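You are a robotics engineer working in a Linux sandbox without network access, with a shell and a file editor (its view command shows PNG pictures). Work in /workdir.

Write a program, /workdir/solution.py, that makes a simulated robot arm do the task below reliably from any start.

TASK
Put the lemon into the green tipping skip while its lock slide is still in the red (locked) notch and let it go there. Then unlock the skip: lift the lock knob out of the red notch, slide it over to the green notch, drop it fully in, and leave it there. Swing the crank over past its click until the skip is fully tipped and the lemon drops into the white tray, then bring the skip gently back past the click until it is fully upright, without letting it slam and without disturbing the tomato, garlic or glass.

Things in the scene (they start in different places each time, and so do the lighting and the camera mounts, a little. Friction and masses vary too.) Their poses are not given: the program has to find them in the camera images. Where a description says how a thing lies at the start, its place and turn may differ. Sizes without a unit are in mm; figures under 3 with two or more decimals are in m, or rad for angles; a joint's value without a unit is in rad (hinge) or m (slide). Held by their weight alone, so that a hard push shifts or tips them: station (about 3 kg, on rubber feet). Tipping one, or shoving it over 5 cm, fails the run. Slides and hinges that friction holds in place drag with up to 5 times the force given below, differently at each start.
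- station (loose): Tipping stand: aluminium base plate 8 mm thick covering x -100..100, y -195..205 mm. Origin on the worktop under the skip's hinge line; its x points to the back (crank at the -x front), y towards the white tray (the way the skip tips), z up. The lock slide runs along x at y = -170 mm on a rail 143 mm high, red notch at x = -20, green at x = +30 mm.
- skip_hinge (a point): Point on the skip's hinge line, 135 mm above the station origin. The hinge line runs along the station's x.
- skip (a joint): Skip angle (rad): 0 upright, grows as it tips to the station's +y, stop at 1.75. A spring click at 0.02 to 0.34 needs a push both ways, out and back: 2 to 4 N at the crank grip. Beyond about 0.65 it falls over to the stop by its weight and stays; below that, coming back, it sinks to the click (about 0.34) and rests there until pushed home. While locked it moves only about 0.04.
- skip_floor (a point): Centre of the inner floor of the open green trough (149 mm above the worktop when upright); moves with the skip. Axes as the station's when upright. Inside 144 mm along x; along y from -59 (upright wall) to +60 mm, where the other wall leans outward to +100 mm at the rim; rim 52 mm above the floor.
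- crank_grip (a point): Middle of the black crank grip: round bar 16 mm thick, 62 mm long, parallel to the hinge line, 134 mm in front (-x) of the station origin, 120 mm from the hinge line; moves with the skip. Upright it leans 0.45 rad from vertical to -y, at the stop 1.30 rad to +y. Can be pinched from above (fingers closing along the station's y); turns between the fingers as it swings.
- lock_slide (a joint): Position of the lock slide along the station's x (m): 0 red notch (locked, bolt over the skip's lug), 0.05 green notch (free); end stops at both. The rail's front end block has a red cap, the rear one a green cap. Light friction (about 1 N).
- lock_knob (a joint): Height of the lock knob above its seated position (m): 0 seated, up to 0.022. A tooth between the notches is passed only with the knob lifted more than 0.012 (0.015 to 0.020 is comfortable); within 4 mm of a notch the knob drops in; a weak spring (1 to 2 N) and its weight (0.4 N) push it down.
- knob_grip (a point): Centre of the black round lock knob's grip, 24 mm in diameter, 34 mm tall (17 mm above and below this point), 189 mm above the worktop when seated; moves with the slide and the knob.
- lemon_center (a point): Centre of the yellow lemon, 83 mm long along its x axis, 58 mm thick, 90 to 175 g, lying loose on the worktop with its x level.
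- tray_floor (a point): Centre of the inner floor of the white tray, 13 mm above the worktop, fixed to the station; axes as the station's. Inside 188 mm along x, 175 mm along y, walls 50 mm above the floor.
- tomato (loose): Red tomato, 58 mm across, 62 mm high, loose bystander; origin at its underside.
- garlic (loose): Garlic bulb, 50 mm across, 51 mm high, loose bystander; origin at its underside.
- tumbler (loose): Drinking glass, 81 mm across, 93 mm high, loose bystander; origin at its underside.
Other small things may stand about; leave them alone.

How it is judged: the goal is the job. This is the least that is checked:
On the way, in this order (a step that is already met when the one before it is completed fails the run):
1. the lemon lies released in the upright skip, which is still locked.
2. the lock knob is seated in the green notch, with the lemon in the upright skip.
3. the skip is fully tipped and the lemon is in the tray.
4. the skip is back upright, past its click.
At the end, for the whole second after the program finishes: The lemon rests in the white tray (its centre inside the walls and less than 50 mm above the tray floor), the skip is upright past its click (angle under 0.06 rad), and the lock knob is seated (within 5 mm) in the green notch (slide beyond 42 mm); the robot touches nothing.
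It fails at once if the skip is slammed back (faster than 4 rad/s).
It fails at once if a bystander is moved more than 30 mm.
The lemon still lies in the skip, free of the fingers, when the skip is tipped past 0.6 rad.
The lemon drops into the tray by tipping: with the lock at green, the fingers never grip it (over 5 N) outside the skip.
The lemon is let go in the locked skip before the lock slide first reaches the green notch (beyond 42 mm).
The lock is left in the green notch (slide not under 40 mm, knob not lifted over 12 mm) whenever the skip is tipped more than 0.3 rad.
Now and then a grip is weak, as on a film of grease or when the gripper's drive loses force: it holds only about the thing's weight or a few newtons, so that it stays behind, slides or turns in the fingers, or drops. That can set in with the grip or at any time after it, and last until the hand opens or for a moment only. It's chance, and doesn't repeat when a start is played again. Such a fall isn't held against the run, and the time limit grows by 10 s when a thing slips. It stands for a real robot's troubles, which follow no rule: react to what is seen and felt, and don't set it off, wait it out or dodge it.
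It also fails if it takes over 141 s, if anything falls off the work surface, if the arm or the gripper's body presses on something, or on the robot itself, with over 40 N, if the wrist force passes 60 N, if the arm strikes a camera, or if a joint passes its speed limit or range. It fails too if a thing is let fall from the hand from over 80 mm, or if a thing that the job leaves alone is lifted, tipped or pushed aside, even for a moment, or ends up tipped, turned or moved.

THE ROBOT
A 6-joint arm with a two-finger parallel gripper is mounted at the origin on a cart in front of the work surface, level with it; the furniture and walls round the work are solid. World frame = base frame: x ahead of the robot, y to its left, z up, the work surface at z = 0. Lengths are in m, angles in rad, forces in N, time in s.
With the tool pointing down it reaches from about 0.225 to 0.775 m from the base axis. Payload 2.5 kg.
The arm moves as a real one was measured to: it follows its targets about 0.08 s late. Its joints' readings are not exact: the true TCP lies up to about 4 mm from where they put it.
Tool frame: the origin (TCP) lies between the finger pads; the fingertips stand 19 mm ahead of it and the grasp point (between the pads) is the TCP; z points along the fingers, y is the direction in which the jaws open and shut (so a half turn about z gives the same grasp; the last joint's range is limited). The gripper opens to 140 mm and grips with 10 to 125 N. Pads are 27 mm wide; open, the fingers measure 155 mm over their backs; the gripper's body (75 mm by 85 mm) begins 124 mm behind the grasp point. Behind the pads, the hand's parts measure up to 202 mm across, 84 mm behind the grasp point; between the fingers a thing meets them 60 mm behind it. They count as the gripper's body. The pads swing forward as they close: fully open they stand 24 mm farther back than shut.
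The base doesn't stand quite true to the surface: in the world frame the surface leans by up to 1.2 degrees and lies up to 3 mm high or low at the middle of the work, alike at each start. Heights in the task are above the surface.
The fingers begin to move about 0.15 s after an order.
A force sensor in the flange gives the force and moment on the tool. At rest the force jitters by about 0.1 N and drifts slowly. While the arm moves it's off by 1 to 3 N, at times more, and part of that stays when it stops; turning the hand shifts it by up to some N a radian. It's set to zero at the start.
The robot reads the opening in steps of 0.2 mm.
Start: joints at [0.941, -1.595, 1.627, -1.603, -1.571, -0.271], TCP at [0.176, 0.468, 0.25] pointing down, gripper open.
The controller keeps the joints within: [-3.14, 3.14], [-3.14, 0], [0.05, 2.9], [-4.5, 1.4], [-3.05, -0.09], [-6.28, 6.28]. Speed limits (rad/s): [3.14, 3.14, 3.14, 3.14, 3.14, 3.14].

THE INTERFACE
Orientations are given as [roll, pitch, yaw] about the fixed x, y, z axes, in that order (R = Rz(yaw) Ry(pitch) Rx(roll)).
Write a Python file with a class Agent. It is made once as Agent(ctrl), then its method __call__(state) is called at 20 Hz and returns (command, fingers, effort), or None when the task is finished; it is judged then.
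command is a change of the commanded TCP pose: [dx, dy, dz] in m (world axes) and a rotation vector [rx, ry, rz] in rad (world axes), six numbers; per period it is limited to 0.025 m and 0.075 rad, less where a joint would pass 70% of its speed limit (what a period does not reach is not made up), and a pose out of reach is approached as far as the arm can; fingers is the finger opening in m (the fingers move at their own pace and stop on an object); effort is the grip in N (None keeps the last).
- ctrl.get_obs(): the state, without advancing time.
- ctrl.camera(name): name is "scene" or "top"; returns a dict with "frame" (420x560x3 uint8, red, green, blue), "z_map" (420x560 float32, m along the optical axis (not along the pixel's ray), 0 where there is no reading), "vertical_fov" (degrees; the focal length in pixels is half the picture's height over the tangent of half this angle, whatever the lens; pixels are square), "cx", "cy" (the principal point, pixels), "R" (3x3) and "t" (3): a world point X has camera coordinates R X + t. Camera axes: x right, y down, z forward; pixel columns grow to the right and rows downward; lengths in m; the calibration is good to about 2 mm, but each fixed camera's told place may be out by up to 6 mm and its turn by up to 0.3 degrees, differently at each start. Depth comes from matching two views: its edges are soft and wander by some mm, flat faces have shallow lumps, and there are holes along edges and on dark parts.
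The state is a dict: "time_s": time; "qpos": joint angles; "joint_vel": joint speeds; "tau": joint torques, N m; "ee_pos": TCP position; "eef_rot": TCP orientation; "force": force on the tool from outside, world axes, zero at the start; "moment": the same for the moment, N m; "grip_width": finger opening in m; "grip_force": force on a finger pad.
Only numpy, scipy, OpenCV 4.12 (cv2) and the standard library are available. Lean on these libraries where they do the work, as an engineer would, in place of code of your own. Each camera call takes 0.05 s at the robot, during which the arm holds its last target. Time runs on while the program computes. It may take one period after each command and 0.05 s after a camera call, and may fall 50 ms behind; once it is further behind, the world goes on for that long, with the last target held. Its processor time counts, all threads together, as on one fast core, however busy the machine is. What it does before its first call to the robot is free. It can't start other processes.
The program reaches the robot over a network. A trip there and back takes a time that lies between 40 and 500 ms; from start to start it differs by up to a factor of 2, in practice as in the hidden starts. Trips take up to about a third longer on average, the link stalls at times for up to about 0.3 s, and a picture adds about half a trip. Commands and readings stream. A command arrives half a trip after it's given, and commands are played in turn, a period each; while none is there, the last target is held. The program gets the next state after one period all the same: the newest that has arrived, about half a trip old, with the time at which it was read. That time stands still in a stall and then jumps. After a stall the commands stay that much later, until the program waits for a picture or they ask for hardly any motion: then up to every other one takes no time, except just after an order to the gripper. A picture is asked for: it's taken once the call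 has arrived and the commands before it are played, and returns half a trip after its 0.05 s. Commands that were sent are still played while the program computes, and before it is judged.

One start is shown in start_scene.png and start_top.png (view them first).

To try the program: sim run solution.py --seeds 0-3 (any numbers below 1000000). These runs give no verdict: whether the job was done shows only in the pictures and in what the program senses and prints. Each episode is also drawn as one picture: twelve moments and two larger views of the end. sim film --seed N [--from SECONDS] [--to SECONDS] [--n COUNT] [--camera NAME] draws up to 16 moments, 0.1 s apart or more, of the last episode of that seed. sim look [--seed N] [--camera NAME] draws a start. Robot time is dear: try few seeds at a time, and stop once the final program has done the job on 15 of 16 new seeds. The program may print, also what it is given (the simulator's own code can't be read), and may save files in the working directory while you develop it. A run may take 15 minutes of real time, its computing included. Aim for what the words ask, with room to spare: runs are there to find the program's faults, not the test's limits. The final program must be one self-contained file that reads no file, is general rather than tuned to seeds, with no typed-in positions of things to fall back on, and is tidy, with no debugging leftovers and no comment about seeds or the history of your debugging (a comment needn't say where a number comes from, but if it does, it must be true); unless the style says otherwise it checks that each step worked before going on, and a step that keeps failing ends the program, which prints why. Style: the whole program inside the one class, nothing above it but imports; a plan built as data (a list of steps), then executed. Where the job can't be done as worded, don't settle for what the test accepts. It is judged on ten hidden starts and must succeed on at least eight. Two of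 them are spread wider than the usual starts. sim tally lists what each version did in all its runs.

View /workdir/start_scene.png

View /workdir/start_top.png

```bash
cd /workdir; ls -la; sim --help; sim run --help; sim film --help; sim look --help; nproc; python3 -V; python3 -c "import matplotlib"
```

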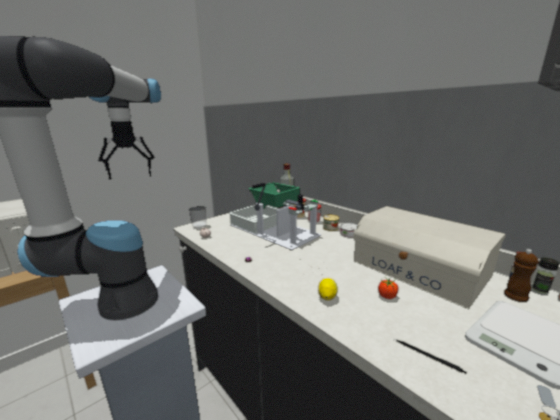

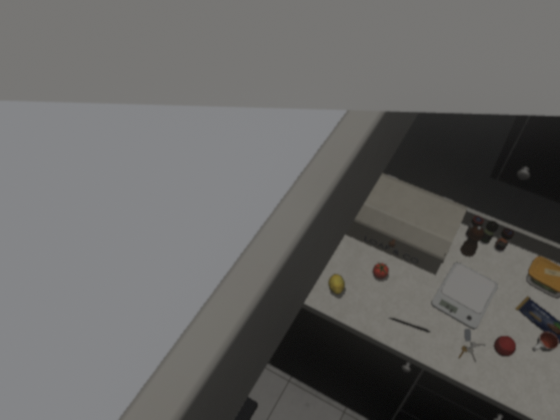

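```text
total 508
drwxr-xr-x  3 agent agent   4096 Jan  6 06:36 .
drwxr-xr-x 23 root  root    4096 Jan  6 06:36 ..
drwxr-xr-x  2 agent agent   4096 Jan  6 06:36 pics
-rw-r--r--  1 agent agent 310206 Jan  1  1970 start_scene.png
-rw-r--r--  1 agent agent 194865 Jan  1  1970 start_top.png
usage: sim [-h] {run,look,film,tally} ...

positional arguments:
  {run,look,film,tally}

options:
  -h, --help            show this help message and exit
usage: sim run [-h] [--seeds SEEDS] [--film] program

positional arguments:
  program

options:
  -h, --help     show this help message and exit
  --seeds SEEDS
  --film
usage: sim film [-h] [--seed SEED] [--from START] [--to STOP] [--n N]
                [--camera CAMERA]

options:
  -h, --help       show this help message and exit
  --seed SEED
  --from START
  --to STOP
  --n N
  --camera CAMERA
usage: sim look [-h] [--seed SEED] [--camera CAMERA]

options:
  -h, --help       show this help message and exit
  --seed SEED
  --camera CAMERA
4
Python 3.13.15
Traceback (most recent call last):
  File "<string>", line 1, in <module>
    import matplotlib
ModuleNotFoundError: No module named 'matplotlib'
```

```bash
cd /workdir; for s in 0 1 2 3; do sim look --seed $s; done; ls pics
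cat > cap.py <<'E'
import numpy as np, pickle, time, os
class Agent:
    def __init__(s, ctrl):
        s.c=ctrl; s.n=0
    def __call__(s, st):
        d={'st':st}
        for n in ('scene','top'):
            d[n]=s.c.camera(n)
            print(n,{k:v for k,v in d[n].items() if k not in('frame','z_map')}, s.c.get_obs()['time_s'])
        print(st)
        os.makedirs('/workdir/data',exist_ok=True)
        k=len(os.listdir('/workdir/data'))
        pickle.dump(d,open('/workdir/data/c%d.pkl'%k,'wb'))
        return None
E
sim run cap.py --seeds 0-1; ls data
```

```text
picture: /workdir/pics/look_1.png
picture: /workdir/pics/look_2.png
picture: /workdir/pics/look_3.png
picture: /workdir/pics/look_4.png
look_1.png
look_2.png
look_3.png
look_4.png
seed 0: ran (2.24 s)
  peaks (forces smoothed over 0.04 s; joint_speed as a share of its limit): {'wrist_N': 0.02, 'joint_speed': 0.0}
  printed:
    scene {'vertical_fov': 74.0, 'cx': 277.9093485614445, 'cy': 213.3296336477817, 'R': array([[ 0.75496049, -0.65544103, -0.0207777 ],
           [-0.23791692, -0.24424054, -0.94007558],
           [ 0.61108935,  0.71466329, -0.34033247]]), 't': array([-0.42242613,  0.24955712,  0.81206627])} 0.3417
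    top {'vertical_fov': 44.467569228532646, 'cx': 280.5115168319634, 'cy': 208.2074421075531, 'R': array([[ 0.47897324, -0.87770659,  0.01468971],
           [-0.68357376, -0.3834273 , -0.62105589],
           [ 0.55073728,  0.28742765, -0.78362861]]), 't': array([-0.29267562,  0.44384459,  1.69142777])} 0.8083
    {'time_s': 0.0, 'qpos': array([ 0.940692, -1.5945  ,  1.6272  , -1.6035  , -1.5708  , -0.271308]), 'joint_vel': array([ 0.00085138, -0.00068478, -0.00170249, -0.00156368, -0.00130244,
           -0.0002411 ]), 'tau': array([ 1.45740007e-01, -2.22927610e+01, -2.37206715e+01, -2.71242796e+00,
            2.03724092e-02,  2.12605284e-02]), 'ee_pos': array([0.17557606, 0.46816819, 0.25019886]), 'eef_rot': array([ 3.14158813e+00, -2.55445470e-06,  1.21200000e+00]), 'force': array([0., 0., 0.]), 'moment': array([-4.76335004e-05, -6.70218568e-04,  4.05422182e-04]), 'grip_force': 0.0, 'grip_width': 0.14007}
seed 1: ran (2.44 s)
  peaks (forces smoothed over 0.04 s; joint_speed as a share of its limit): {'wrist_N': 0.02, 'joint_speed': 0.0}
  printed:
    scene {'vertical_fov': 74.0, 'cx': 277.9093485614445, 'cy': 213.3296336477817, 'R': array([[ 0.75543303, -0.65519144,  0.0067172 ],
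           [-0.21957602, -0.26280259, -0.93953242],
           [ 0.6173389 ,  0.70827888, -0.34239409]]), 't': array([-0.43614136,  0.24742966,  0.78660158])} 0.3917
    top {'vertical_fov': 44.467569228532646, 'cx': 280.5115168319634, 'cy': 208.2074421075531, 'R': array([[ 0.4684061 , -0.88350378, -0.00409792],
           [-0.70109888, -0.36887026, -0.61024183],
           [ 0.53763936,  0.28871404, -0.79220459]]), 't': array([-0.28039962,  0.41949941,  1.6992935 ])} 0.9667
    {'time_s': 0.0, 'qpos': array([ 0.940704, -1.5945  ,  1.6272  , -1.6035  , -1.5708  , -0.271296]), 'joint_vel': array([-0.00066151,  0.00038171, -0.00137981, -0.0007442 ,  0.00290747,
            0.00166782]), 'tau': array([  0.15723986, -22.36230049, -23.69442489,  -2.70455253,
             0.07897309,   0.04943202]), 'ee_pos': array([0.17557044, 0.4681703 , 0.25019886]), 'eef_rot': array([ 3.14158813e+00, -2.55450898e-06,  1.21200000e+00]), 'force': array([0., 0., 0.]), 'moment': array([0.00776821, 0.00517851, 0.00292715]), 'grip_force': 0.0, 'grip_width': 0.14007}
2 run
c0.pkl
c1.pkl
```

View /workdir/pics/look_1.png

View /workdir/pics/look_2.png

View /workdir/pics/look_3.png

View /workdir/pics/look_4.png

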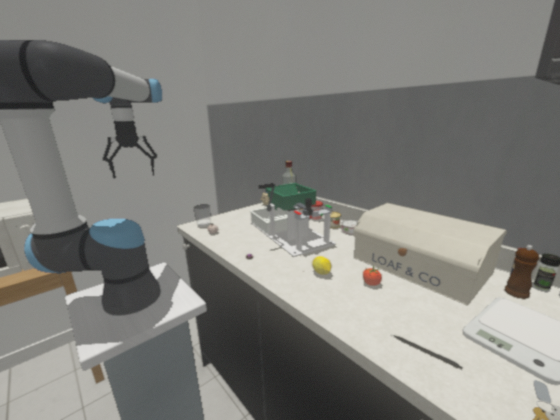

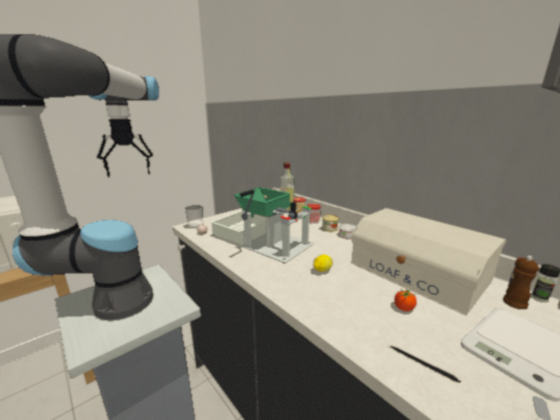

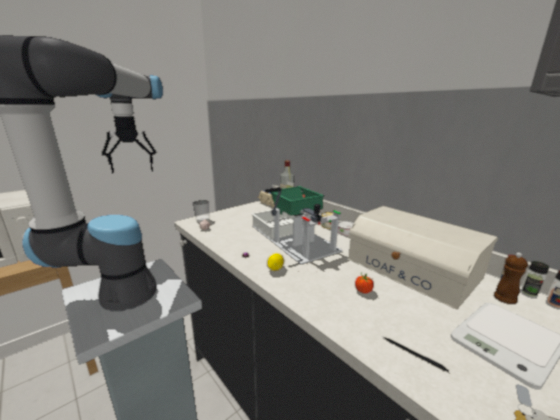

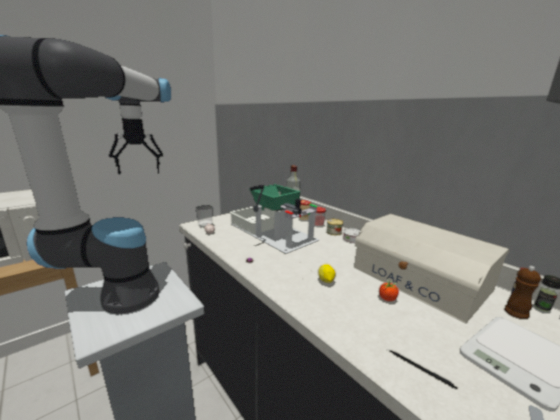

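```bash
cd /workdir; cat > v.py <<'E'
import pickle,numpy as np,cv2
rows=[]
for k in (0,1):
    d=pickle.load(open(f'data/c{k}.pkl','rb'))
    r=[]
    for n in('top','scene'):
        c=d[n]; print(-c['R'].T@c['t'])
        z=c['z_map']; zc=cv2.applyColorMap(np.clip(z/2.2*255,0,255).astype('u1'),cv2.COLORMAP_TURBO); zc[z==0]=0
        r+= [c['frame'][...,::-1],zc]
    rows.append(np.hstack(r[:2]+r[3:]))
cv2.imwrite('a.png',np.vstack(rows))
rows=[]
for k in (0,1):
    c=pickle.load(open(f'data/c{k}.pkl','rb'))['scene']
    z=c['z_map']; zc=cv2.applyColorMap(np.clip((z-.85)/.6*255,0,255).astype('u1'),cv2.COLORMAP_TURBO); zc[z==0]=0
    rows.append(np.hstack([cv2.resize(i[165:285,210:350],None,fx=6,fy=6,interpolation=cv2.INTER_CUBIC if j==0 else cv2.INTER_NEAREST) for j,i in enumerate((c['frame'][...,::-1],zc))]))
cv2.imwrite('b.png',np.vstack(rows))
E
python3 v.py; ls pics
```

View /workdir/a.png

View /workdir/b.png

```text
[-0.48794802 -0.57286429  1.60540281]
[-0.11795615 -0.7962774   0.50219803]
[-0.48815562 -0.58360316  1.60103514]
[-0.10179454 -0.77786422  0.50472557]
look_1.png
look_2.png
look_3.png
look_4.png
```

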